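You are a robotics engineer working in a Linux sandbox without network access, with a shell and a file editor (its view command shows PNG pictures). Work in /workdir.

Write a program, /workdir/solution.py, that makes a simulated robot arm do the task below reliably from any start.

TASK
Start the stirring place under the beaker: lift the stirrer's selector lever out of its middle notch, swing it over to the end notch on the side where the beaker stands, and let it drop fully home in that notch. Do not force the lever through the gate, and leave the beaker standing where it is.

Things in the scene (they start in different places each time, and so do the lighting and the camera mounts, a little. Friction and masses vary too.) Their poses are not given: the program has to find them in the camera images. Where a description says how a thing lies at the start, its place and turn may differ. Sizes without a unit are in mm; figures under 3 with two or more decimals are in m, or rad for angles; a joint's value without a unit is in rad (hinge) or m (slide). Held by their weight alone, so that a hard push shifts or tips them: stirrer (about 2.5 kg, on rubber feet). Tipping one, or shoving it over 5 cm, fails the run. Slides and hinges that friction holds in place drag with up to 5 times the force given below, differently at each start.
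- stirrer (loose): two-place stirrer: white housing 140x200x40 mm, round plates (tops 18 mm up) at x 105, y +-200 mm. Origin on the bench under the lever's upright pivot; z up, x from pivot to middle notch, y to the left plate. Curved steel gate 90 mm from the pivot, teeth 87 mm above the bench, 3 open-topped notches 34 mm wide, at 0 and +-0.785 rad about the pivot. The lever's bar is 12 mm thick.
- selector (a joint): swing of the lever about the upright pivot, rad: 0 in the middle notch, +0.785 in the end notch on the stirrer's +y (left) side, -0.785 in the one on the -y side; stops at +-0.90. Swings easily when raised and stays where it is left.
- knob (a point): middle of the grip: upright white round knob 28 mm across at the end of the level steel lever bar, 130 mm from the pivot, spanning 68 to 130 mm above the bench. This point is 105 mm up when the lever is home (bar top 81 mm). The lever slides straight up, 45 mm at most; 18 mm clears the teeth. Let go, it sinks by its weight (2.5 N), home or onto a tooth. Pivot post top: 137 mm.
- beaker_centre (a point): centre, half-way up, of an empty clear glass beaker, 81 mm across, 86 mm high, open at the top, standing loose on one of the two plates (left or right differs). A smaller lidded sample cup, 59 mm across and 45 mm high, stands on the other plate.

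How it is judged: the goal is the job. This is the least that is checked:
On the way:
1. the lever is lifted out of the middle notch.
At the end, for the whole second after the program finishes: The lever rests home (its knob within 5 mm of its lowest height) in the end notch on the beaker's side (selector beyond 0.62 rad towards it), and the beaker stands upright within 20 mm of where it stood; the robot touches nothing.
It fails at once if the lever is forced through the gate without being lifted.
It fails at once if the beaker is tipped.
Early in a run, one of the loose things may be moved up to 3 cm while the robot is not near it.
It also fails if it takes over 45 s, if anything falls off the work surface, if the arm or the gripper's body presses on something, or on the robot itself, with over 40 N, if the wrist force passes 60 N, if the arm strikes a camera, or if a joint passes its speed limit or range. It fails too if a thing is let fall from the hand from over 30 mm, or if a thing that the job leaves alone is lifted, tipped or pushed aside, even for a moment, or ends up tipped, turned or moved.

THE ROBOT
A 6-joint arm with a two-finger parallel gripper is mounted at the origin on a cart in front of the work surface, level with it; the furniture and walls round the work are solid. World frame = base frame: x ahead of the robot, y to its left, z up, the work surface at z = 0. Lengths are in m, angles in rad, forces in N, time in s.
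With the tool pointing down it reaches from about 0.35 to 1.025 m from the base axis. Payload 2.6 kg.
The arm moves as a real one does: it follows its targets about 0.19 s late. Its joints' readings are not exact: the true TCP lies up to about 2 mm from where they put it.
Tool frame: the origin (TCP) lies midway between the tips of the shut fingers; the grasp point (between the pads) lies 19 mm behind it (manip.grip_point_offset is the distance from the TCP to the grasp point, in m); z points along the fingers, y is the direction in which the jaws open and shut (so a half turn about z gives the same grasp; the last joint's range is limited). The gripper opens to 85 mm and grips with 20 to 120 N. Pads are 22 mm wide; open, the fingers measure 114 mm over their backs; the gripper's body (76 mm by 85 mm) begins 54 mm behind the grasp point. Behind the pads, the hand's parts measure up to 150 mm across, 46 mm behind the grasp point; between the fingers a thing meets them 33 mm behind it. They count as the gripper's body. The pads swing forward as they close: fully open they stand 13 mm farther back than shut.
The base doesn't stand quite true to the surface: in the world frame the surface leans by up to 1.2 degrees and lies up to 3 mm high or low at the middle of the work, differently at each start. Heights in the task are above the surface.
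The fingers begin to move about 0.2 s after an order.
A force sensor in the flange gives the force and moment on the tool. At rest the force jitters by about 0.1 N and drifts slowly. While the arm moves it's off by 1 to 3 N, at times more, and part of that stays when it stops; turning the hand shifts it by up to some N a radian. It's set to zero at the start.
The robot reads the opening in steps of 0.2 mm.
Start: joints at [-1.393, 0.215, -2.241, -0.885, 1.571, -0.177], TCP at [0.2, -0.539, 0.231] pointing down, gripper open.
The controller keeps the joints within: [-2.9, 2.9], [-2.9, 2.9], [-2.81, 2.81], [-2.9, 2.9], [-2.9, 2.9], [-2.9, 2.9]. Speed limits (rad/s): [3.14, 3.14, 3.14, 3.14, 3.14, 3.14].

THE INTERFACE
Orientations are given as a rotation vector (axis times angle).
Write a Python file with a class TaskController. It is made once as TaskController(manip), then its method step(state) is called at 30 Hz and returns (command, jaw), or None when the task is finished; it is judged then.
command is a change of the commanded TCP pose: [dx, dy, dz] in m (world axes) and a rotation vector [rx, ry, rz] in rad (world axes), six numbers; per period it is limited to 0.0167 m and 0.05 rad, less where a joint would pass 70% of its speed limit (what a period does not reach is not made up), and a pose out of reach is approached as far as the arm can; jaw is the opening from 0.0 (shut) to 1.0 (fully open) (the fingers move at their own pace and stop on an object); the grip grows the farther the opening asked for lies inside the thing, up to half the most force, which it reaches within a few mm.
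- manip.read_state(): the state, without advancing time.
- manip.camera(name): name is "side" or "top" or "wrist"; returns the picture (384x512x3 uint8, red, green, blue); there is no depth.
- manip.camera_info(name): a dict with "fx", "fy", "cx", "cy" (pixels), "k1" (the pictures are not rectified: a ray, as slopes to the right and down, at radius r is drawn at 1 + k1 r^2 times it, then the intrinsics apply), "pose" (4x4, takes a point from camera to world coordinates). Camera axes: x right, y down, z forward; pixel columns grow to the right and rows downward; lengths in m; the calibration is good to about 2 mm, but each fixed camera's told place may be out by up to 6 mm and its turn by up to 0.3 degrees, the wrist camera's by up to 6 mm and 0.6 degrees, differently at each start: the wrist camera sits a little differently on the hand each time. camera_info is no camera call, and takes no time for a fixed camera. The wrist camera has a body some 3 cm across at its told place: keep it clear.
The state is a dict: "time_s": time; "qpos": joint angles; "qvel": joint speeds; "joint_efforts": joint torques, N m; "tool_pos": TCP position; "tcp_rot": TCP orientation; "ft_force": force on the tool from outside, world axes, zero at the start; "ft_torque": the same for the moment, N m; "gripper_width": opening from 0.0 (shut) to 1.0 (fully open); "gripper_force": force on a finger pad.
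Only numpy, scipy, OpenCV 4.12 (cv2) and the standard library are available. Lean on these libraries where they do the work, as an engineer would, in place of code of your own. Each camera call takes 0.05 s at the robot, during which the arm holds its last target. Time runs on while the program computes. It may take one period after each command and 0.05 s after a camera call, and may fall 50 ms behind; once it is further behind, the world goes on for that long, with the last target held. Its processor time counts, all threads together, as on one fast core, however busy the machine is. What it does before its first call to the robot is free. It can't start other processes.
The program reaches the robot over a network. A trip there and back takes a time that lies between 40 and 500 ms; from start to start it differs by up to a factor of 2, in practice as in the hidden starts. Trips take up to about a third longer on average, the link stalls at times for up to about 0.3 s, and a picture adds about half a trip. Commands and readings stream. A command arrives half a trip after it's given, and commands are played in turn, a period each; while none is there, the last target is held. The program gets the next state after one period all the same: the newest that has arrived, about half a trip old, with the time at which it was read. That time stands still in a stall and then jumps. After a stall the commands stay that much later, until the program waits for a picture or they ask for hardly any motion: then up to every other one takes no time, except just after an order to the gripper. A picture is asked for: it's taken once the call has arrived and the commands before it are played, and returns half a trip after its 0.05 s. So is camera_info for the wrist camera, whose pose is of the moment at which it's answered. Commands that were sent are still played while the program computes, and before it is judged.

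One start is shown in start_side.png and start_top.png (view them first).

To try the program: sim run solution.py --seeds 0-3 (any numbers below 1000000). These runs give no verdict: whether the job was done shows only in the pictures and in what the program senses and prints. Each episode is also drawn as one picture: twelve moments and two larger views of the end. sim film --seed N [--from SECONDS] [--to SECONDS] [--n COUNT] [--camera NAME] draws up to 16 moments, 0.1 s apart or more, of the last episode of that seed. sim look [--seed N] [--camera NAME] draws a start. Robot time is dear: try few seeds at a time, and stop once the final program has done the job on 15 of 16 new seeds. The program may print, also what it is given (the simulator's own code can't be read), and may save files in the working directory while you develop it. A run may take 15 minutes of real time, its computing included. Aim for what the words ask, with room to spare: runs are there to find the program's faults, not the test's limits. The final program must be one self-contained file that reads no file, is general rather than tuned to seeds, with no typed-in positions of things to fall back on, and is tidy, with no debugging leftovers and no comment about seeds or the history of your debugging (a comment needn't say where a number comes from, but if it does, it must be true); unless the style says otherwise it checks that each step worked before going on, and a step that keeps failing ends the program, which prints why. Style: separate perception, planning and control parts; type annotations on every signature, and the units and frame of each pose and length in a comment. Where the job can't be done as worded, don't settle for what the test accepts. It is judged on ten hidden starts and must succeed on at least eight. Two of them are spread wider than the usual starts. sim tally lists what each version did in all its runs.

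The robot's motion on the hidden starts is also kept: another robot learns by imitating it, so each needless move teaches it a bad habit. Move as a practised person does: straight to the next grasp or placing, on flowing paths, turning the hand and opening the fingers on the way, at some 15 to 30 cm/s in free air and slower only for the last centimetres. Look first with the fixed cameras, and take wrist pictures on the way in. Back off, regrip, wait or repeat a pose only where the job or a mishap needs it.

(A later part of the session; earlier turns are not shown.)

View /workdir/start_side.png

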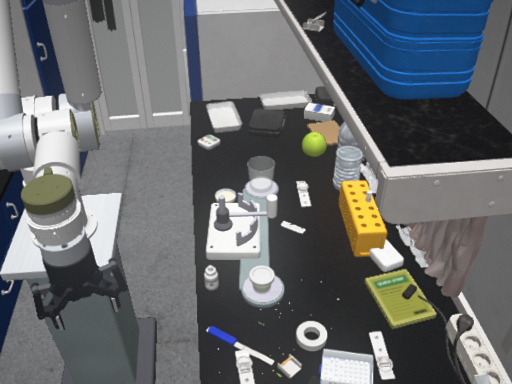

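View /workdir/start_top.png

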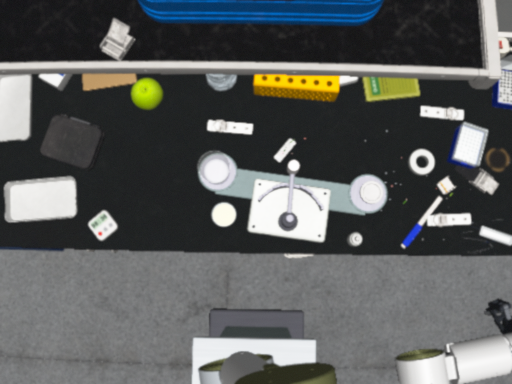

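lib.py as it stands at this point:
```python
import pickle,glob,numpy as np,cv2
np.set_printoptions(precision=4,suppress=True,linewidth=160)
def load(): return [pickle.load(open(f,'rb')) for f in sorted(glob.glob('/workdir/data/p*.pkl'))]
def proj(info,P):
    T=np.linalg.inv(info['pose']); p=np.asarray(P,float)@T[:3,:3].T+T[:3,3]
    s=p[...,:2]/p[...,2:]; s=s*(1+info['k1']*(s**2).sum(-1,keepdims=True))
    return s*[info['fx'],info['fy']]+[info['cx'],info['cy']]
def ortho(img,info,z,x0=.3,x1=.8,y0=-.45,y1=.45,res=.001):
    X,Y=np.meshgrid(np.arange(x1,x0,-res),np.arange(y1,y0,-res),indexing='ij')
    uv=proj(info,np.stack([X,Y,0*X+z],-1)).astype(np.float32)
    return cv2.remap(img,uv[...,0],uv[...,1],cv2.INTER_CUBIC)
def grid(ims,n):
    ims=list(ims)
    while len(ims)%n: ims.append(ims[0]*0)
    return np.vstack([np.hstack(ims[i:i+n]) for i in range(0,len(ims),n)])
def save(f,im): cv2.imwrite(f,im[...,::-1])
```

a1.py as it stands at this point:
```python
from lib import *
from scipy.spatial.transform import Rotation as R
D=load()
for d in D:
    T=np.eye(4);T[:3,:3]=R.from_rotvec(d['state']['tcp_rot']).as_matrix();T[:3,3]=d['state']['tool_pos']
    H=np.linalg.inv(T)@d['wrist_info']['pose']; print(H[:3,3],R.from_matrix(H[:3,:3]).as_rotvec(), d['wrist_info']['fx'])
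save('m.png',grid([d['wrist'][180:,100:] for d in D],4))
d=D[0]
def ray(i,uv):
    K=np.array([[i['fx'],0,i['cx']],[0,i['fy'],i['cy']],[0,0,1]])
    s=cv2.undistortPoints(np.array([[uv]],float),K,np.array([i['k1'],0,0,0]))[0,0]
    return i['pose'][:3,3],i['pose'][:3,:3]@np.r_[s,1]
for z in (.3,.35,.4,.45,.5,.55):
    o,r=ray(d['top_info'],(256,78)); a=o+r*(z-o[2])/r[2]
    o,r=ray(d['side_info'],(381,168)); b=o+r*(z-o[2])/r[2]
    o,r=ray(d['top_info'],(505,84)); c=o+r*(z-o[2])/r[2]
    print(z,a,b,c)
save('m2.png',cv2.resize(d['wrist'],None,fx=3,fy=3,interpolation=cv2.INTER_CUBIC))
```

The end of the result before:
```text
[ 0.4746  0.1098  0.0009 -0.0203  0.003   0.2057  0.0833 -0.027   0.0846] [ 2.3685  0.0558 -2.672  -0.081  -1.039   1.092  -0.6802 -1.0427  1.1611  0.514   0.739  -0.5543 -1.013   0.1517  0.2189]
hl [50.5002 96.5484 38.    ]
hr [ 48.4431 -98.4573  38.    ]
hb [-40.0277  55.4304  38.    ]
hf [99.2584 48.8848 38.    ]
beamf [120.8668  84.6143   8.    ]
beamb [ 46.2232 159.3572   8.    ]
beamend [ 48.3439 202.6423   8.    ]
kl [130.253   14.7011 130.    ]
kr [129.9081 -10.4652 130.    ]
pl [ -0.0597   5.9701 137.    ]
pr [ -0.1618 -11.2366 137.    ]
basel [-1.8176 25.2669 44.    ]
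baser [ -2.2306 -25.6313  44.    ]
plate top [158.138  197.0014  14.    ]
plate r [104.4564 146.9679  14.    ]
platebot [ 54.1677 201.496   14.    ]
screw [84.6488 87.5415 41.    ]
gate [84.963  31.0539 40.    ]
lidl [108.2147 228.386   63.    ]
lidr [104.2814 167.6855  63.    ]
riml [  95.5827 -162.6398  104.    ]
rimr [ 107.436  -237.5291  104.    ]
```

```bash
cd /workdir; cat > solution.py <<'E'
"""Move a two-place stirrer's selector lever to the end notch on the beaker's side.

Units are m, rad, N and s; picture coordinates are in pixels. A pose is a 4x4 matrix
that takes points from a thing's own frame to the frame named beside it.
  world:   the robot's base; x ahead, y left, z up.
  stirrer: origin on the bench under the pivot; x to the middle notch, y left, z up.
  lever:   the stirrer frame, swung by the selector angle and raised by the lift.
  tool:    origin at the TCP; z along the fingers, y along the jaws' travel.
"""
from __future__ import annotations

from dataclasses import dataclass, replace
from typing import Any, Callable, Generator, Iterator, Sequence

import cv2
import numpy as np
from scipy.interpolate import BPoly
from scipy.ndimage import map_coordinates
from scipy.optimize import least_squares
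from scipy.spatial.transform import Rotation, Slerp

Array = np.ndarray
Command = tuple[Array, float]  # change of TCP pose (m and rad, world axes), jaw opening 0..1
Steps = Generator[Command, None, None]

# The stirrer and its vessels (m, rad; stirrer frame).
HOUSING_X, HOUSING_Y, HOUSING_Z = (-0.040, 0.100), 0.100, 0.040
BEAM_X, BEAM_Z = (0.046, 0.121), 0.008
SCREW_X, SCREW_Y, SCREW_RADIUS = (-0.026, 0.086), 0.086, 0.004
COLLAR_RADIUS = 0.025
POST_RADIUS, POST_TOP = 0.008, 0.137
PLATE_X, PLATE_Y = 0.105, 0.200
BEAKER_RADIUS, BEAKER_TOP = 0.040, 0.104
LID_RADIUS, LID_TOP = 0.0295, 0.063
LEVER_LENGTH, KNOB_RADIUS, KNOB_TOP = 0.130, 0.014, 0.130
END_NOTCH = 0.785

# The gripper (m; tool frame, fingers fully open).
JAW_SPAN = 0.085
PAD_HALF_WIDTH, PAD_Z = 0.011, (-0.0505, -0.013)


class StepFailed(Exception):
    """A step of the job did not work; the message says why."""


def make_pose(position: Sequence[float] = (0, 0, 0), rotvec: Sequence[float] = (0, 0, 0)) -> Array:
    """Pose from a position (m) and a rotation vector (rad) in the same frame."""
    pose = np.eye(4)
    pose[:3, :3] = cv2.Rodrigues(np.asarray(rotvec, float))[0]
    pose[:3, 3] = position
    return pose


def transform(pose: Array, points: Array) -> Array:
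    """Points (..., 3; m) taken from the pose's own frame to its parent frame."""
    return points @ pose[:3, :3].T + pose[:3, 3]


@dataclass(frozen=True)
class Stirrer:
    """Where the stirrer stands and how its lever is set."""

    pose: Array  # stirrer -> world
    selector: float = 0.0  # rad from the middle notch, positive to the left
    lift: float = 0.0  # m above home

    @property
    def lever_pose(self) -> Array:
        """Lever -> world."""
        return self.pose @ make_pose((0, 0, self.lift), (0, 0, self.selector))


# ---------------------------------------------------------------------------- perception

@dataclass(frozen=True)
class View:
    """A grey picture with the camera that took it."""

    grey: Array
    lens: dict[str, Any]  # fx, fy, cx, cy (pixels) and k1
    pose: Array  # camera -> the frame in which points are given, as a rule the world

    def project(self, points: Array) -> Array:
        """Pixels (..., 2) at which points (..., 3; m) are drawn."""
        local = (points - self.pose[:3, 3]) @ self.pose[:3, :3]
        slope = local[..., :2] / local[..., 2:]
        slope *= 1 + self.lens["k1"] * np.sum(slope**2, axis=-1, keepdims=True)
        return slope * (self.lens["fx"], self.lens["fy"]) + (self.lens["cx"], self.lens["cy"])

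    def sample(self, pixels: Array) -> Array:
        """Grey levels at pixels (..., 2)."""
        return map_coordinates(self.grey, [pixels[..., 1], pixels[..., 0]], order=1, mode="nearest")

    def rectify(self, plane: Array, half_size: tuple[float, float], cell: float) -> Array:
        """Map of the xy plane of the pose `plane` about its origin, rows along x (sizes in m)."""
        x, y = centred_grid(half_size, cell)
        pixels = self.project(transform(plane, np.stack([x, y, np.zeros_like(x)], axis=-1)))
        return cv2.remap(self.grey, pixels.astype(np.float32), None, cv2.INTER_LINEAR,
                         borderMode=cv2.BORDER_REPLICATE)


def centred_grid(half_size: tuple[float, float], cell: float) -> tuple[Array, Array]:
    """x and y (m) of the cells of a grid about the origin, rows along x."""
    rows, columns = (round(half / cell) for half in half_size)
    x, y = np.mgrid[-rows:rows + 1, -columns:columns + 1] * cell
    return x, y


def best_match(image: Array, template: Array, cell: float) -> tuple[float, Array]:
    """Correlation and xy offset (m, from the map's centre) of a template's best place on a map."""
    scores = cv2.matchTemplate(image, template.astype(np.float32), cv2.TM_CCOEFF_NORMED)
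    peak = np.array(np.unravel_index(np.argmax(scores), scores.shape))
    return float(scores.max()), (peak - (np.array(scores.shape) - 1) / 2) * cell


# An outline is an array (n, 2, 3) of short edge pieces, each from a first to a second point (m).
# Seen from the camera, the brighter side of an edge lies to the left of that direction.

def line(start: Sequence[float], end: Sequence[float], count: int) -> Array:
    """Outline of a straight edge."""
    points = np.linspace(start, end, count + 1)
    return np.stack([points[:-1], points[1:]], axis=1)


def arc(centre: Sequence[float], radius: float, start: float, end: float, count: int) -> Array:
    """Outline of a level arc between two angles; anticlockwise if it is brighter inside."""
    angles = line([start], [end], count)[..., 0]
    radius /= np.cos((end - start) / count / 2)
    return centre + radius * np.stack([np.cos(angles), np.sin(angles), 0 * angles], axis=-1)


def body_outline() -> Array:
    """The clear edges of the stirrer's fixed parts as seen from above (stirrer frame)."""
    (back, front), side, shoulder = HOUSING_X, HOUSING_Y, HOUSING_Z - 0.004
    parts = [
        line((front - 0.015, side, shoulder), (back + 0.015, side, shoulder), 14),
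        line((back + 0.015, -side, shoulder), (front - 0.015, -side, shoulder), 14),
        line((back, 0.085, shoulder), (back, 0.030, shoulder), 10),
        line((back, -0.030, shoulder), (back, -0.085, shoulder), 10),
        line((BEAM_X[1], -0.140, BEAM_Z), (BEAM_X[1], -0.030, BEAM_Z), 10),
        line((BEAM_X[1], 0.030, BEAM_Z), (BEAM_X[1], 0.140, BEAM_Z), 10),
        line((BEAM_X[0], 0.190, BEAM_Z), (BEAM_X[0], 0.125, BEAM_Z), 6),
        line((BEAM_X[0], -0.125, BEAM_Z), (BEAM_X[0], -0.190, BEAM_Z), 6),
        arc((0, 0, POST_TOP), POST_RADIUS, 0, 2 * np.pi, 16),
    ]
    parts += [arc((x, y, HOUSING_Z + 0.001), SCREW_RADIUS, 2 * np.pi, 0, 8)
              for x in SCREW_X for y in (-SCREW_Y, SCREW_Y)]
    return np.concatenate(parts)


def pad_outline() -> Array:
    """The edges of the two dark pad faces as the wrist camera sees them (tool frame)."""
    (heel, tip), near, y = PAD_Z, PAD_HALF_WIDTH, JAW_SPAN / 2
    one = np.concatenate([
        line((near, y, heel + 0.004), (near, y, tip - 0.004), 12),
        line((near - 0.002, y, tip), (0.002 - near, y, tip), 12),
        line((-near, y, tip - 0.002), (-near, y, tip - 0.012), 5),
    ])
    return np.concatenate([one, one[:, ::-1] * (1, -1, 1)])


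BODY_OUTLINE = body_outline()
KNOB_OUTLINE = arc((LEVER_LENGTH, 0, KNOB_TOP), KNOB_RADIUS, 0, 2 * np.pi, 28)  # lever frame
PAD_OUTLINE = pad_outline()


def middles_and_normals(pieces: Array) -> tuple[Array, Array]:
    """Middles of edge pieces (..., 2, 2; pixels), and unit normals to their brighter side."""
    along = pieces[..., 1, :] - pieces[..., 0, :]
    normals = along[..., ::-1] * (1, -1) / np.linalg.norm(along, axis=-1, keepdims=True)
    return pieces.mean(axis=-2), normals


def fit_outline(view: View, draw: Callable[[Array], Array], start: Array, spread: Array,
                reaches: Sequence[float]) -> tuple[Array, Array]:
    """Fit parameters so that the outline `draw(parameters)`, in pixels, lies on the picture's edges.

    The parameters are expected within about `spread` of zero. Each round looks for the edges
    within the next of `reaches` (pixels). Returns the parameters and which pieces lie on an edge.
    """
    min_contrast, edge_noise, tolerance = 8.0, 0.6, 1.2  # grey levels, pixels, pixels
    parameters = start
    for reach in reaches:
        middles, normals = middles_and_normals(draw(parameters))
        offsets = np.arange(-reach, reach + 0.1, 0.25)
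        probes = middles[:, None] + offsets[:, None] * normals[:, None]
        contrast = view.sample(probes + normals[:, None]) - view.sample(probes - normals[:, None])
        found = contrast.max(axis=1) > min_contrast
        edges = middles + offsets[contrast.argmax(axis=1), None] * normals

        def misses(trial: Array) -> Array:
            return np.sum((draw(trial).mean(axis=1) - edges) * normals, axis=1)

        def residuals(trial: Array) -> Array:
            return np.concatenate([misses(trial)[found], edge_noise * trial / spread])

        parameters = least_squares(residuals, parameters, x_scale=spread, loss="cauchy",
                                   f_scale=max(edge_noise, reach / 4), ftol=1e-3, max_nfev=12).x
    return parameters, found & (np.abs(misses(parameters)) < tolerance)


def calibrate_wrist(view: View) -> Array:
    """Camera -> tool pose, corrected by where the open pads appear; `view` is in the tool frame."""
    steps = np.arange(-0.009, 0.0091, 0.0015)
    shifts = np.stack(np.meshgrid(steps, steps, steps[::2]), axis=-1).reshape(-1, 3)
    middles, normals = middles_and_normals(view.project(PAD_OUTLINE - shifts[:, None, None]))
    contrast = view.sample(middles + 2.5 * normals) - view.sample(middles - 2.5 * normals)
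    shift = shifts[np.clip(contrast, -40, 40).sum(axis=1).argmax()]

    def mount(error: Array) -> Array:
        return make_pose(error[:3]) @ view.pose @ make_pose(rotvec=error[3:])

    def draw(error: Array) -> Array:
        return replace(view, pose=mount(error)).project(PAD_OUTLINE)

    spread = np.array([0.004, 0.004, 0.004, 0.002, 0.002, 0.006])
    error, on_edge = fit_outline(view, draw, np.r_[shift, 0, 0, 0], spread, (4, 2))
    if on_edge.mean() < 0.6:
        print("The pads are not clear in the wrist picture; using the camera's told place.")
        return view.pose
    return mount(error)


def find_stirrer(view: View, around: Array, reach: tuple[float, float], turn: float) -> Stirrer:
    """Find the housing roughly, within `reach` (m, x and y) and `turn` (rad) of the pose `around`."""
    cell, half_size = 0.004, (0.110, 0.150)
    middle = np.mean(HOUSING_X)
    plane = around @ make_pose((middle, 0, HOUSING_Z))
    image = view.rectify(plane, (half_size[0] + reach[0], half_size[1] + reach[1]), cell)
    u, v = centred_grid(half_size, cell)
    matches = []
    for yaw in np.arange(-turn, turn + 0.01, 0.05):
        x, y = np.cos(yaw) * u + np.sin(yaw) * v + middle, np.cos(yaw) * v - np.sin(yaw) * u
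        template = np.where((BEAM_X[0] < x) & (x < BEAM_X[1]), 0.5, 0.0)
        template[(HOUSING_X[0] < x) & (x < HOUSING_X[1]) & (np.abs(y) < HOUSING_Y)] = 1.0
        template[np.hypot(x, y) < COLLAR_RADIUS] = 0.2
        matches.append((*best_match(image, template, cell), yaw))
    score, offset, yaw = max(matches, key=lambda match: match[0])
    if score < 0.55:
        raise StepFailed(f"the stirrer was not found (best match {score:.2f})")
    return Stirrer(plane @ make_pose((*offset, 0), (0, 0, yaw)) @ make_pose((-middle, 0, -HOUSING_Z)))


def find_lever(view: View, pose: Array) -> Stirrer:
    """Find the knob roughly along its travel on a stirrer standing at `pose` (stirrer -> world)."""
    settings = [Stirrer(pose, selector, lift)
                for selector in np.arange(-0.9, 0.91, 0.02) for lift in np.arange(0, 0.031, 0.006)]
    outlines = np.stack([transform(setting.lever_pose, KNOB_OUTLINE) for setting in settings])
    middles, normals = middles_and_normals(view.project(outlines))
    contrast = view.sample(middles + 2 * normals) - view.sample(middles - 2 * normals)
    return settings[np.clip(contrast, -40, 40).sum(axis=1).argmax()]


def measure_stirrer(view: View, guess: Array) -> Stirrer:
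    """Measure the stirrer and its lever in a wrist picture, from a guess (stirrer -> world)."""
    def body_pose(change: Array) -> Array:
        return guess @ make_pose(change[:3], change[3:])

    def draw_body(change: Array) -> Array:
        return view.project(transform(body_pose(change), BODY_OUTLINE))

    spread = np.array([0.01, 0.01, 0.003, 0.008, 0.008, 0.05])
    change, on_edge = fit_outline(view, draw_body, np.zeros(6), spread, (9, 5, 3, 2))
    if on_edge.mean() < 0.45:
        raise StepFailed(f"only {on_edge.mean():.0%} of the stirrer's outline was seen")
    rough = find_lever(view, body_pose(change))

    def lever(change: Array) -> Stirrer:
        return Stirrer(rough.pose, rough.selector + change[0], rough.lift + change[1])

    def draw_knob(change: Array) -> Array:
        return view.project(transform(lever(change).lever_pose, KNOB_OUTLINE))

    change, on_edge = fit_outline(view, draw_knob, np.zeros(2), np.array([0.05, 0.01]), (3, 2))
    if on_edge.mean() < 0.5:
        raise StepFailed(f"only {on_edge.mean():.0%} of the knob's outline was seen")
    return lever(change)


def beaker_side_evidence(view: View, pose: Array) -> float:
    """Above zero if the beaker seems to stand on the left plate of a stirrer at `pose` (-> world).

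    Over each plate it looks for the beaker's thin bright rim and for the cup's bright lid.
    """
    cell, half_size = 0.0015, (0.085, 0.085)
    radius = np.hypot(*centred_grid((0.051, 0.051), cell))
    rim = cv2.GaussianBlur((np.abs(radius - BEAKER_RADIUS) < 0.0015).astype(np.float32), (0, 0), 1)
    lid = cv2.GaussianBlur((radius < LID_RADIUS).astype(np.float32), (0, 0), 1)

    def detail(image: Array) -> Array:
        return np.tanh((image - cv2.GaussianBlur(image, (0, 0), 2.5)) / 10)

    def likeness(y: float, height: float, template: Array) -> float:
        image = view.rectify(pose @ make_pose((PLATE_X, y, height)), half_size, cell)
        return best_match(detail(image), detail(60 * template), cell)[0]

    left, right = (likeness(y, BEAKER_TOP, rim) - likeness(y, LID_TOP, lid) for y in (PLATE_Y, -PLATE_Y))
    return left - right
E
cat > a5.py <<'E'
from lib import *
import solution as S, time
from solution import *
def gv(im,i,pose=None): return View(cv2.cvtColor(im,cv2.COLOR_RGB2GRAY).astype(np.float32),i,i['pose'] if pose is None else pose)
def tp(s): return make_pose(s['tool_pos'],s['tcp_rot'])
def over(im,pc,k=4):
    o=cv2.resize(im,None,fx=k,fy=k,interpolation=cv2.INTER_CUBIC)
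    for m in pc.mean(1): cv2.circle(o,tuple(np.round((m+.5)*k-.5).astype(int).tolist()),2,(255,0,0),-1)
    return o
def miss(v,pc,reach=3):
    m,n=middles_and_normals(pc);off=np.arange(-reach,reach+.1,.25);p=m[:,None]+off[:,None]*n[:,None]
    c=v.sample(p+n[:,None])-v.sample(p-n[:,None]);return np.where(c.max(1)>8,off[c.argmax(1)],np.nan)
if __name__=='__main__':
  ims=[];M=[]
  for d in load():
    told=np.linalg.inv(tp(d['state']))@d['wrist_info']['pose']
    v=gv(d['wrist'],d['wrist_info'],told);t=time.process_time();m=calibrate_wrist(v);t1=time.process_time()
    st=find_stirrer(gv(d['top'],d['top_info']),make_pose((.55,0,0)),(.25,.45),.7);t2=time.process_time()
    ev=[beaker_side_evidence(gv(d[c],d[c+'_info']),st.pose) for c in('top','side')];t3=time.process_time()
    print((m-told)[:3,3]*1e3,Rotation.from_matrix(told[:3,:3].T@m[:3,:3]).as_rotvec(),st.pose[:3,3],np.array(ev),np.diff([t,t1,t2,t3]))
    pc=replace(v,pose=m).project(PAD_OUTLINE);M.append(miss(v,pc));o=over(d['wrist'],pc)[860:1220];ims.append(np.hstack([o[:,600:880],o[:,1400:1760]]))
  print(np.nanmedian(M,0)); save('m2.png',grid(ims[:9],3))
E
python3 a5.py
```

View /workdir/m2.png

```text
The pads are not clear in the wrist picture; using the camera's told place.
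[0. 0. 0.] [0. 0. 0.] [ 0.4543 -0.0435  0.    ] [-0.0551 -0.5476] [0.0791 0.0467 0.0897]
The pads are not clear in the wrist picture; using the camera's told place.
[0. 0. 0.] [0. 0. 0.] [0.4706 0.114  0.    ] [ 0.085  -0.4076] [0.0944 0.0877 0.0882]
The pads are not clear in the wrist picture; using the camera's told place.
[0. 0. 0.] [0. 0. 0.] [ 0.4623 -0.0435  0.    ] [ 0.015  -0.4258] [0.1017 0.0855 0.0682]
The pads are not clear in the wrist picture; using the camera's told place.
[0. 0. 0.] [0. 0. 0.] [ 0.454  -0.0375  0.    ] [-0.0116 -0.5444] [0.089  0.0472 0.0548]
The pads are not clear in the wrist picture; using the camera's told place.
[0. 0. 0.] [0. 0. 0.] [ 0.4663 -0.0435  0.    ] [ 0.0463 -0.3985] [0.0539 0.0442 0.0594]
The pads are not clear in the wrist picture; using the camera's told place.
[0. 0. 0.] [0. 0. 0.] [ 0.45   -0.0935  0.    ] [ 0.0394 -0.4917] [0.0569 0.0462 0.0658]
The pads are not clear in the wrist picture; using the camera's told place.
[0. 0. 0.] [0. 0. 0.] [0.466  0.0055 0.    ] [0.0082 0.5308] [0.0477 0.0597 0.0605]
The pads are not clear in the wrist picture; using the camera's told place.
[0. 0. 0.] [0. 0. 0.] [ 0.43   -0.0505  0.    ] [-0.0351  0.6074] [0.0477 0.0523 0.06  ]
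The pads are not clear in the wrist picture; using the camera's told place.
[0. 0. 0.] [0. 0. 0.] [0.4541 0.109  0.    ] [-0.0396  0.6849] [0.0489 0.0461 0.0581]
The pads are not clear in the wrist picture; using the camera's told place.
[0. 0. 0.] [0. 0. 0.] [ 0.446 -0.06   0.   ] [ 0.0014 -0.4614] [0.0506 0.0469 0.0573]
The pads are not clear in the wrist picture; using the camera's told place.
[0. 0. 0.] [0. 0. 0.] [ 0.4463 -0.1115  0.    ] [ 0.0743 -0.5041] [0.0622 0.0636 0.0712]
The pads are not clear in the wrist picture; using the camera's told place.
[0. 0. 0.] [0. 0. 0.] [0.4823 0.0565 0.    ] [-0.0271  0.6235] [0.0766 0.0656 0.0676]
The pads are not clear in the wrist picture; using the camera's told place.
[0. 0. 0.] [0. 0. 0.] [0.4546 0.05   0.    ] [-0.0249  0.6702] [0.0662 0.0506 0.0635]
The pads are not clear in the wrist picture; using the camera's told place.
[0. 0. 0.] [0. 0. 0.] [0.438 0.088 0.   ] [0.0109 0.6549] [0.0624 0.0511 0.0705]
[-1.75  -1.875 -1.625 -1.625 -1.375 -0.5      nan  0.5    1.75  -0.25   1.75   0.5   -2.25   0.375  0.75   2.75  -2.    -1.    -0.625 -1.875  3.    -0.5
 -1.     1.    -2.25  -1.375 -2.25  -1.75   1.5   -3.    -3.    -3.    -3.       nan  3.     2.75   3.     2.5    1.75   1.25   1.125  3.    -0.125  2.
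  1.875  1.75   0.75  -2.     1.    -1.75  -0.125 -3.    -3.    -2.    -0.75   1.25     nan    nan]
/workdir/a5.py:22: RuntimeWarning: All-NaN slice encountered
  print(np.nanmedian(M,0)); save('m2.png',grid(ims[:9],3))
```

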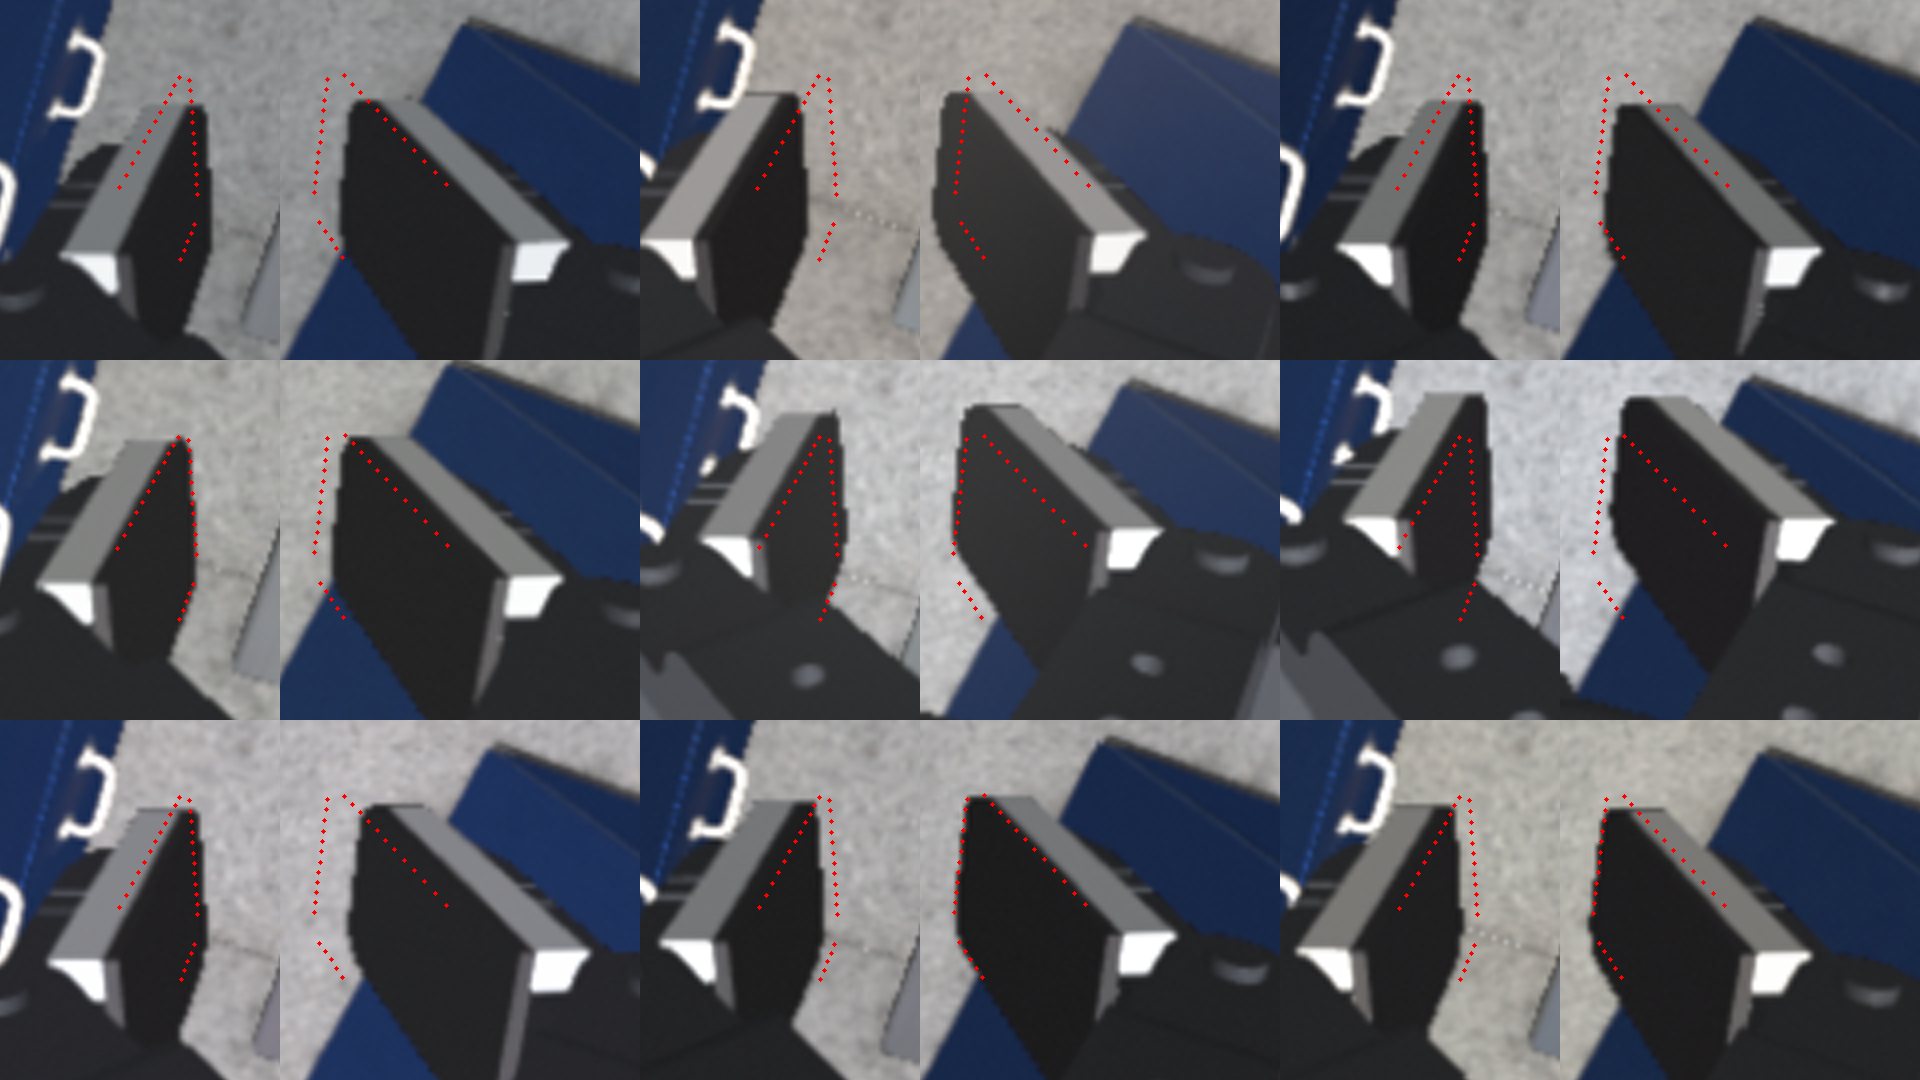

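```bash
cd /workdir; python3 - <<'E'
s=open('solution.py').read()
s=s.replace("""    (heel, tip), near, y = PAD_Z, PAD_HALF_WIDTH, JAW_SPAN / 2""","""    (heel, tip), near, y = PAD_Z, PAD_HALF_WIDTH, -JAW_SPAN / 2""")
open('solution.py','w').write(s)
E
python3 a5.py; cat > a6.py <<'E'
from a5 import *
ims=[];M=[]
for f in sorted(glob.glob('d2/*')):
    log,pics=pickle.load(open(f,'rb'))
    st=find_stirrer(gv(*pics[0][1:3]),make_pose((.55,0,0)),(.25,.45),.7)
    told=np.linalg.inv(tp(pics[2][4]))@pics[2][2]['pose']
    m=calibrate_wrist(gv(*pics[2][1:3],told))
    for k in range(3,9):
        v=gv(*pics[k][1:3],tp(pics[k][3])@m);t=time.process_time()
        g=find_stirrer(v,st.pose,(.05,.05),.25);t1=time.process_time()
        try: s=measure_stirrer(v,g.pose)
        except StepFailed as e: print(e);continue
        t2=time.process_time()
        print(k,g.pose[:3,3],s.pose[:3,3],Rotation.from_matrix(s.pose[:3,:3]).as_rotvec(),np.array([s.selector,s.lift]),transform(s.lever_pose,np.array([.13,0,.11])),round(beaker_side_evidence(v,s.pose),2),np.diff([t,t1,t2]))
        if k in(3,4): M.append(miss(v,v.project(transform(s.pose,BODY_OUTLINE)))); print(np.nanmean(miss(v,v.project(transform(s.lever_pose,KNOB_OUTLINE)))))
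        if k==3: ims.append(over(pics[k][1],v.project(np.concatenate([transform(s.pose,BODY_OUTLINE),transform(s.lever_pose,KNOB_OUTLINE)])))[480:1360,200:])
M=np.nanmedian(M,0)
for g in np.split(M,np.cumsum([14,14,10,10,10,10,6,6,16,8,8,8])): print(g)
save('m.png',grid(ims,1))
E
python3 a6.py
```

View /workdir/m.png

View /workdir/m2.png

```text
[ 0.8354 -2.234   2.5398] [0.0007 0.0001 0.0009] [ 0.4543 -0.0435  0.    ] [-0.0551 -0.5476] [0.1047 0.1042 0.1016]
[0.2877 3.4927 1.6798] [0.0006 0.0002 0.0005] [0.4706 0.114  0.    ] [ 0.085  -0.4076] [0.1312 0.098  0.1012]
[ 2.0611 -1.8547 -0.0501] [ 0.0004 -0.0006 -0.0178] [ 0.4623 -0.0435  0.    ] [ 0.015  -0.4258] [0.1182 0.093  0.0925]
[-2.4137 -0.8092  3.2632] [ 0.0004 -0.0001 -0.0039] [ 0.454  -0.0375  0.    ] [-0.0116 -0.5444] [0.0965 0.0984 0.1067]
[-3.646  -0.5999 -3.2027] [ 0.0004 -0.0004 -0.0038] [ 0.4663 -0.0435  0.    ] [ 0.0463 -0.3985] [0.1054 0.1172 0.0776]
[-6.3807 -2.3123 -1.2955] [ 0.0004 -0.0004 -0.0151] [ 0.45   -0.0935  0.    ] [ 0.0394 -0.4917] [0.1023 0.1103 0.1046]
[-2.0577 -2.17    5.2385] [ 0.0005 -0.0005 -0.0021] [0.466  0.0055 0.    ] [0.0082 0.5308] [0.1156 0.1092 0.1024]
[-2.3356  0.9802  2.7432] [ 0.0006 -0.0004 -0.0068] [ 0.43   -0.0505  0.    ] [-0.0351  0.6074] [0.1115 0.1107 0.1092]
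[-1.08    0.9897  2.7999] [ 0.0005 -0.0001 -0.0174] [0.4541 0.109  0.    ] [-0.0396  0.6849] [0.1233 0.0988 0.1095]
[-2.3673 -3.0571  2.6197] [ 0.0002 -0.0005 -0.0107] [ 0.446 -0.06   0.   ] [ 0.0014 -0.4614] [0.1137 0.1003 0.104 ]
[ 1.1766  3.2781 -1.5112] [0.0003 0.0003 0.0016] [ 0.4463 -0.1115  0.    ] [ 0.0743 -0.5041] [0.079  0.0866 0.0987]
[ 2.1147 -2.7848 -1.3047] [ 0.0004 -0.0004 -0.0201] [0.4823 0.0565 0.    ] [-0.0271  0.6235] [0.1207 0.091  0.0955]
[-2.2918 -3.8396  3.6737] [ 0.0002 -0.0006 -0.0176] [0.4546 0.05   0.    ] [-0.0249  0.6702] [0.0969 0.058  0.0682]
[-4.0155 -0.0872  5.1485] [ 0.0003 -0.0005 -0.0037] [0.438 0.088 0.   ] [0.0109 0.6549] [0.0692 0.0719 0.0721]
[ 0.     0.     0.25   0.125  0.25   0.25   0.     0.25   0.25   0.125 -1.25  -2.     0.5   -0.5   -0.125  0.     0.    -0.25   0.25   0.125  0.25   0.125
  0.     0.     1.     1.5    1.75   1.75   1.875  0.     0.     0.     0.125  0.     0.     0.     0.     0.     0.     0.375 -1.75  -1.25  -0.25   0.25
  0.     0.125  0.25   0.     0.     0.     0.     0.     0.     0.25   1.     1.     1.25   1.25 ]
3 [ 0.4502 -0.0444  0.    ] [ 0.4481 -0.0406 -0.0003] [ 0.0269  0.0007 -0.1167] [-0.058  -0.0082] [ 0.576  -0.0659  0.101 ] -0.49 [0.0857 0.193 ]
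1.0535714285714286
only 43% of the knob's outline was seen
only 36% of the knob's outline was seen
only 32% of the knob's outline was seen
only 40% of the stirrer's outline was seen
only 27% of the stirrer's outline was seen
3 [0.48   0.1078 0.    ] [ 0.474   0.1088 -0.0042] [0.006  0.0121 0.1863] [ 0.0564 -0.0168] [0.6014 0.1396 0.0875] -0.54 [0.0819 0.1803]
0.45535714285714285
4 [0.4761 0.107  0.    ] [ 0.4724  0.1065 -0.0044] [0.0057 0.011  0.1851] [ 0.0526 -0.0176] [0.5998 0.1367 0.0867] -0.56 [0.0792 0.1824]
0.4107142857142857
only 36% of the knob's outline was seen
only 29% of the knob's outline was seen
only 41% of the stirrer's outline was seen
only 32% of the stirrer's outline was seen
[1.25  0.75  1.25  1.    0.5   0.25  0.    0.5   0.    0.75  1.375 1.875 1.625 1.75 ]
[ 0.25  0.25  0.25  0.25  0.25 -1.25  0.25  0.25  0.5   0.5   0.5   0.75  0.5   0.75]
[-0.5 -0.5 -0.5 -0.5 -0.5 -0.5 -0.5 -0.5 -0.5 -0.5]
[-0.75 -0.75  0.    0.   -0.25 -0.25 -0.5   0.    0.   -0.25]
[-1.   -1.   -0.75 -0.75 -1.   -0.75 -0.75 -0.75 -0.75 -0.5 ]
[-0.5  -0.25 -0.5  -0.75 -0.25 -0.25 -0.5  -0.5  -0.5  -0.5 ]
[0.   0.   0.   0.25 0.25 0.25]
[ 0.   -0.25  0.25  0.25  0.25  0.25]
[-0.5  -0.5  -0.5  -0.5  -0.5  -0.75 -0.5  -0.5  -0.5  -0.75 -0.5  -0.25 -0.75 -0.75 -0.25 -0.25]
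[ 0.   -0.25  0.    0.25  0.25  0.25  0.5   0.25]
[ 0.5   0.5   0.25  0.5   0.    0.   -0.25  0.  ]
[-0.75 -1.    0.    0.75  1.    1.    0.   -0.5 ]
[-0.25  0.25  1.    1.25  0.5   0.   -1.25 -1.25]
```

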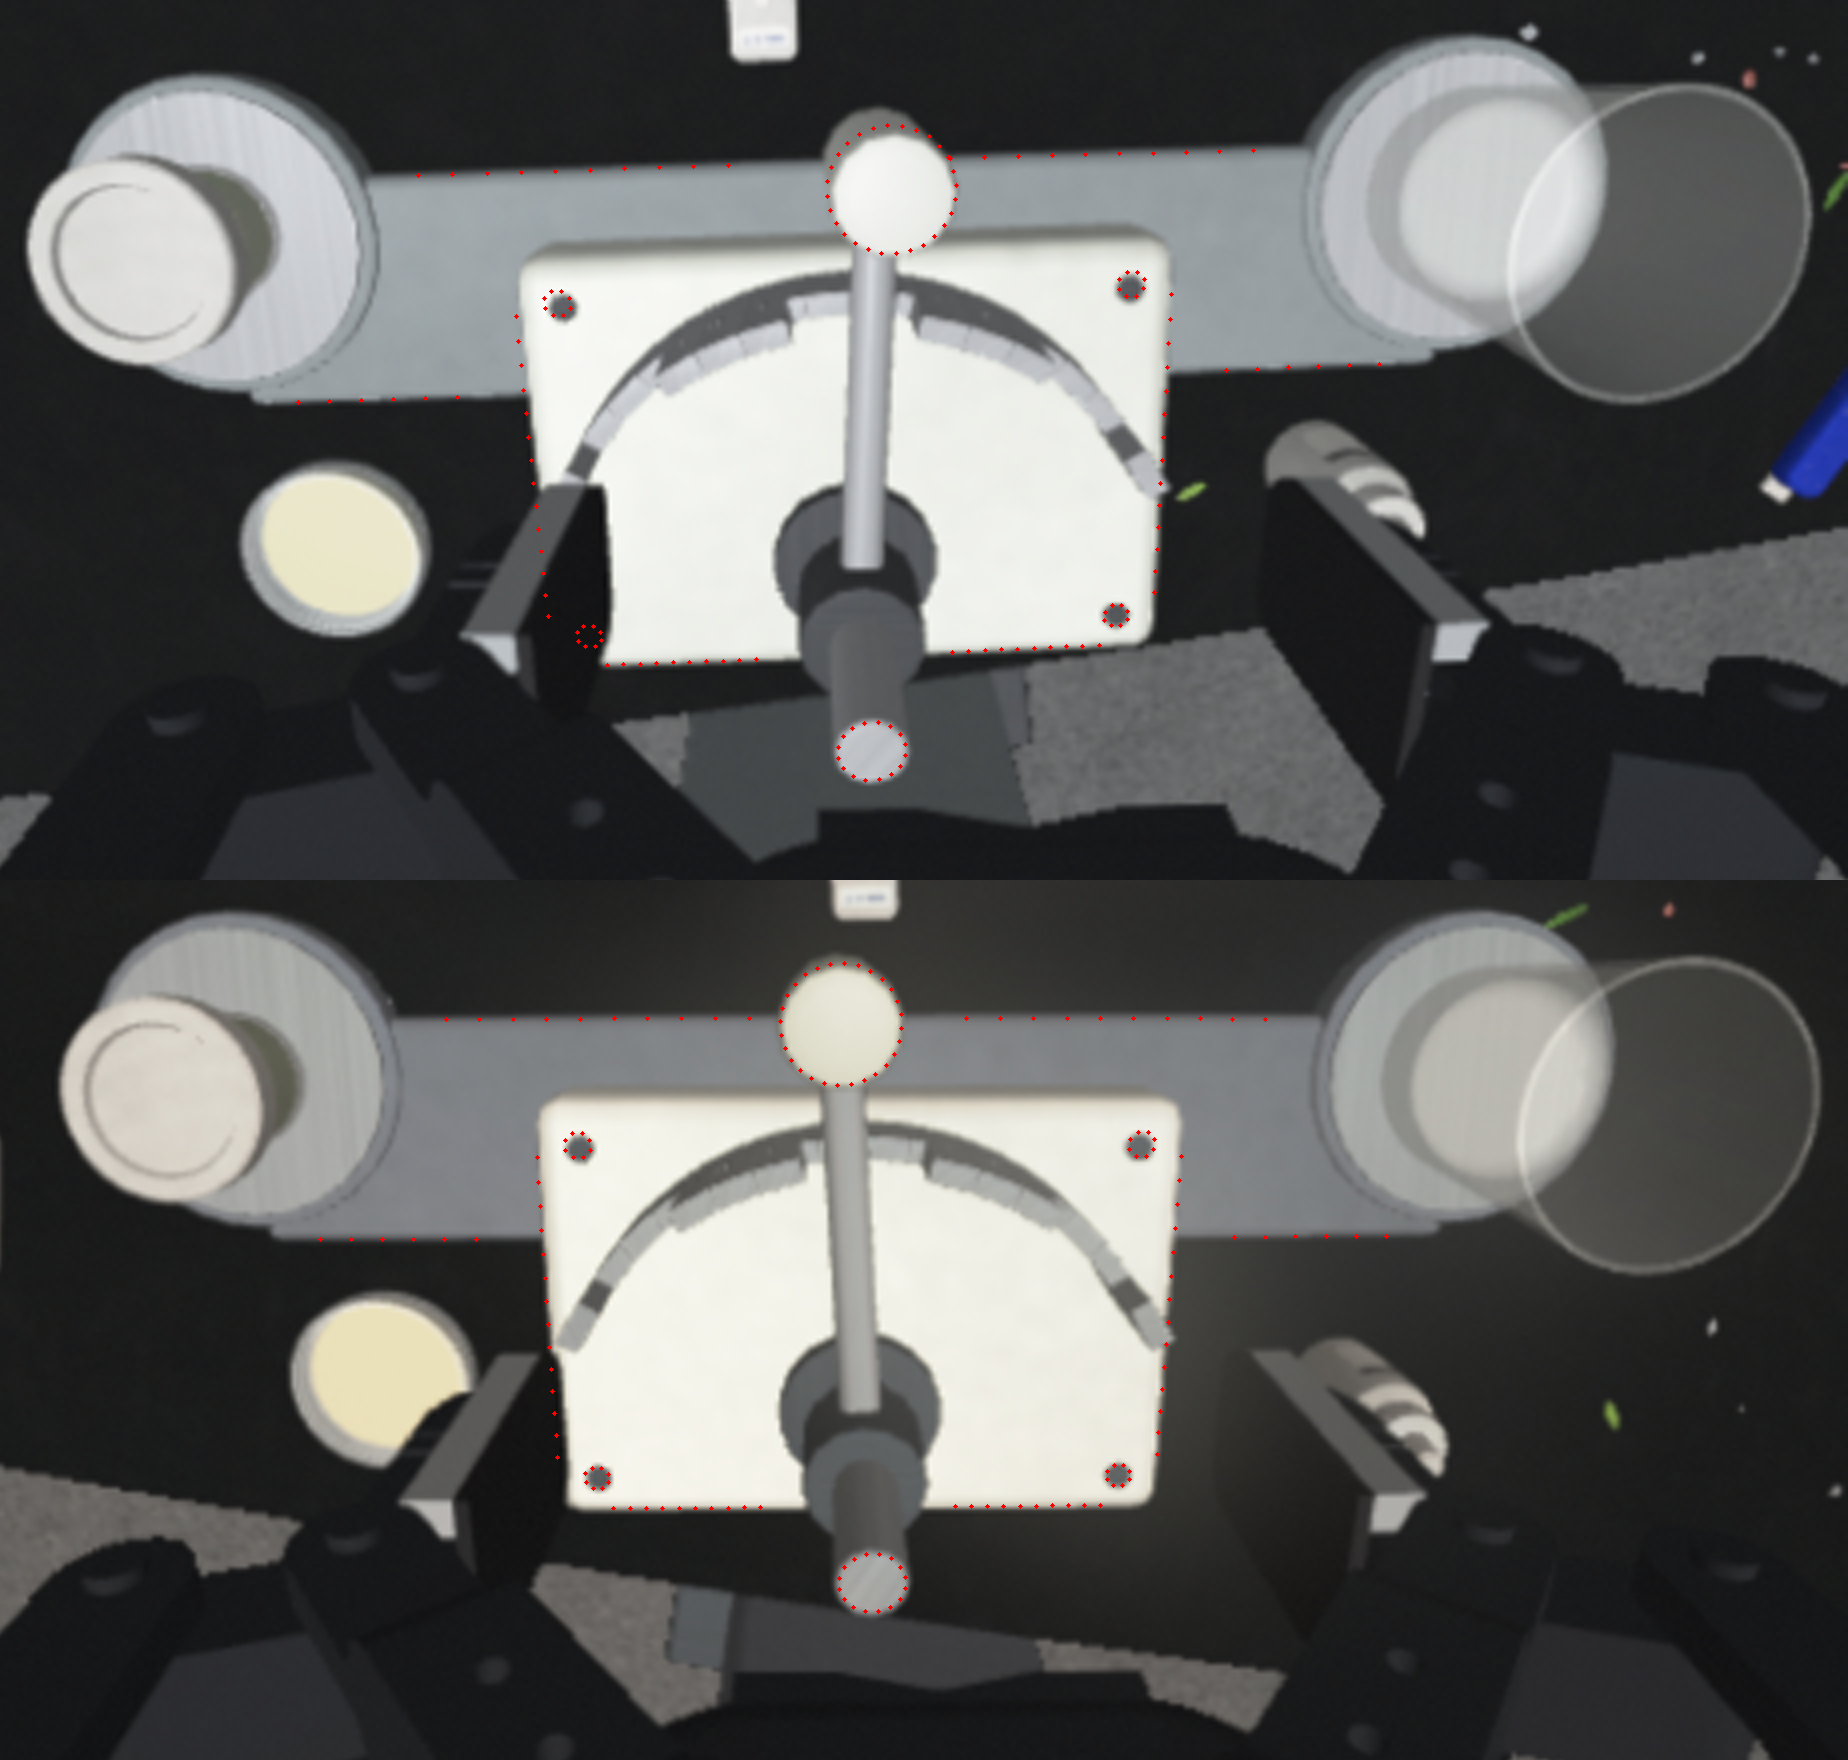

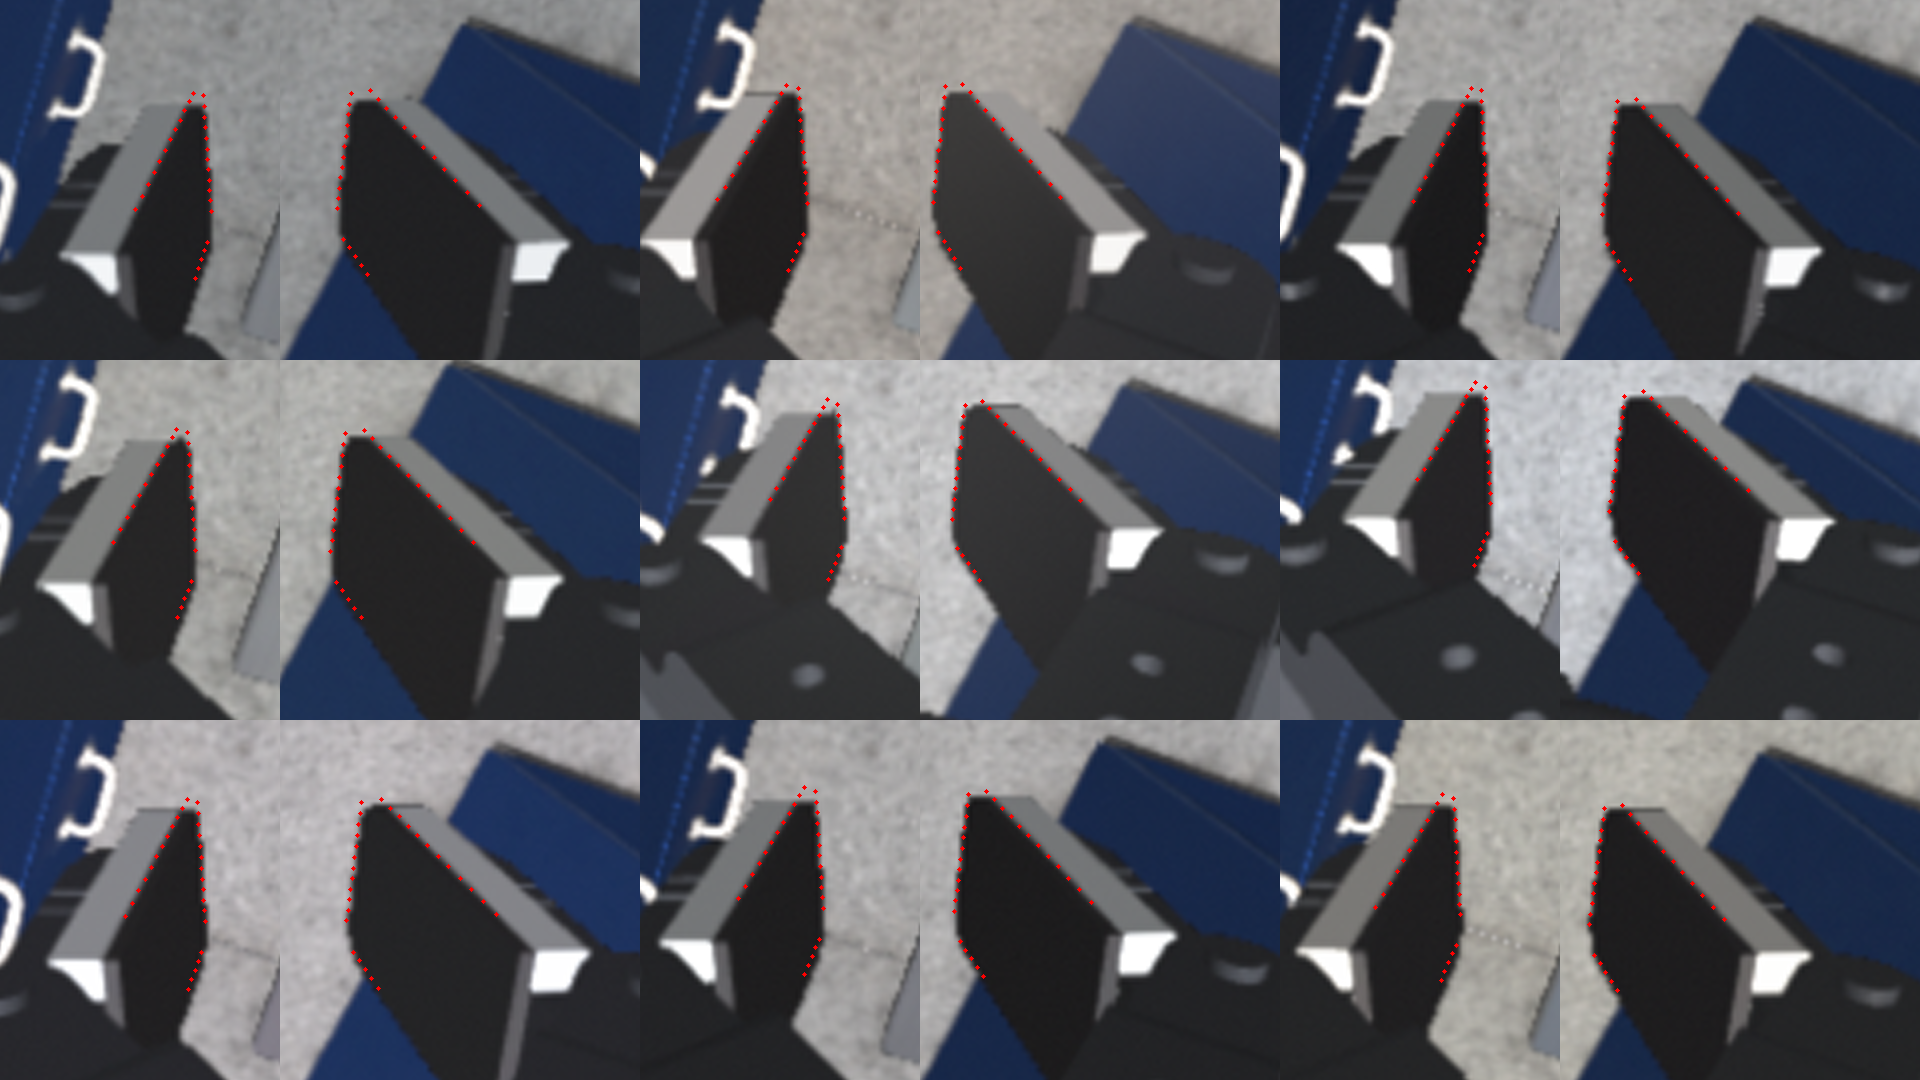

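```bash
cd /workdir; cat > a7.py <<'E'
from a5 import *
# joint calibration of the pad outline
D=load()
def outline(q):
    yn,xn,tip,xf,yt=q
    one=np.concatenate([line((xn,-yn,-.0465),(xn,-yn,-.019),12),line((.007,-yt,tip),(-.009,-yt,tip),12),line((xf,-yt,tip-.002),(xf,-yt,tip-.012),5)])
    return np.concatenate([one,one[:,::-1]*(1,-1,1)])
V=[];P=[]
for d in D:
    told=np.linalg.inv(tp(d['state']))@d['wrist_info']['pose'];v=gv(d['wrist'],d['wrist_info'],told);V.append(v);P.append(np.r_[(calibrate_wrist(v)-told)[:3,3],0,0,0])
x=np.r_[.0435,.011,-.013,-.011,.0425,np.ravel(P)]
def draw(x,i):
    e=x[5+6*i:11+6*i];return replace(V[i],pose=make_pose(e[:3])@V[i].pose@make_pose(rotvec=e[3:])).project(outline(x[:5]))
for it in range(3):
    E=[]
    for i in range(len(V)):
        pc=draw(x,i);m,n=middles_and_normals(pc);o=miss(V[i],pc,3);E.append((m+np.nan_to_num(o)[:,None]*n,n,~np.isnan(o)))
    def f(x): return np.concatenate([np.sum((draw(x,i).mean(1)-e)*n,1)[ok]/.5 for i,(e,n,ok) in enumerate(E)]+[(x[5:].reshape(-1,6)/[.003,.003,.003,.005,.005,.005]).ravel(),[(x[1]-.011)/.0001,(x[3]+.011)/.0001,(x[4]-.0425)/.0005]])
    x=least_squares(f,x,x_scale=.001,loss='soft_l1').x
print(x[:5]*1e3);e=x[5:].reshape(-1,6)*1e3;print(e,e.mean(0),e.std(0))
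print(np.nanmedian([miss(V[i],draw(x,i)) for i in range(len(V))],0))
E
python3 a7.py; python3 -c "
from lib import *
log,pics=pickle.load(open(sorted(glob.glob('d2/*'))[0],'rb'))
D=load()
save('m.png',np.hstack([cv2.resize(pics[8][1][180:260,240:320],None,fx=10,fy=10,interpolation=cv2.INTER_CUBIC),cv2.resize(D[10]['side'][190:230,250:290],None,fx=20,fy=20,interpolation=cv2.INTER_CUBIC)]))"
```

View /workdir/m.png

```text
[ 43.4514  11.006  -15.3871 -11.0049  42.299 ]
[[ 1.5768 -3.3867  0.6645  5.4973  8.7333  4.4629]
 [ 1.3732  3.083  -0.2537  1.1215  2.8125  1.3614]
 [ 3.6304 -1.1754 -1.7719  0.3617 -1.7181 -4.0116]
 [-1.3917 -1.1816  1.2636  2.4898  3.4798  1.0238]
 [-2.1735 -0.5262 -4.9354 -1.6961  0.6674  4.5277]
 [-4.8431 -1.6072 -2.8586 -1.6569 -2.7361 -2.4413]
 [-0.7987 -2.3728  3.515   0.3631  1.9412  4.144 ]
 [-1.053   1.3068  1.0786  0.6142 -0.6947  2.321 ]
 [ 0.4483  1.8783  1.0037 -0.8923 -3.7105 -5.5566]
 [-0.7521 -2.4864  0.7953 -1.4833 -2.1148  1.351 ]
 [ 2.5452  2.8101 -3.1905 -0.9868  3.9704  4.9545]
 [ 3.71   -1.6121 -3.1094  1.3715 -4.0128 -2.3367]
 [-0.5139 -2.882   1.9319 -1.9203 -4.1041 -1.799 ]
 [-2.928  -0.6331  3.3754  0.5646  3.6849 -1.2478]] [-0.0836 -0.6275 -0.178   0.2677  0.4427  0.4824] [2.3779 2.0239 2.4994 1.9419 3.6763 3.2969]
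[ 0.     0.     0.     0.     0.     0.     0.     0.     0.     0.     0.     0.     0.25   0.     0.    -0.25   0.     0.25   0.125  0.     0.    -0.25
  0.    -0.25  -0.25   0.     0.     0.     0.     0.     0.     0.     0.     0.     0.     0.     0.     0.     0.     0.     0.25   0.125 -0.125 -0.125
  0.25   0.125 -0.25   0.     0.125  0.     0.125  0.    -0.25  -0.25   0.     0.25   0.     0.   ]
```

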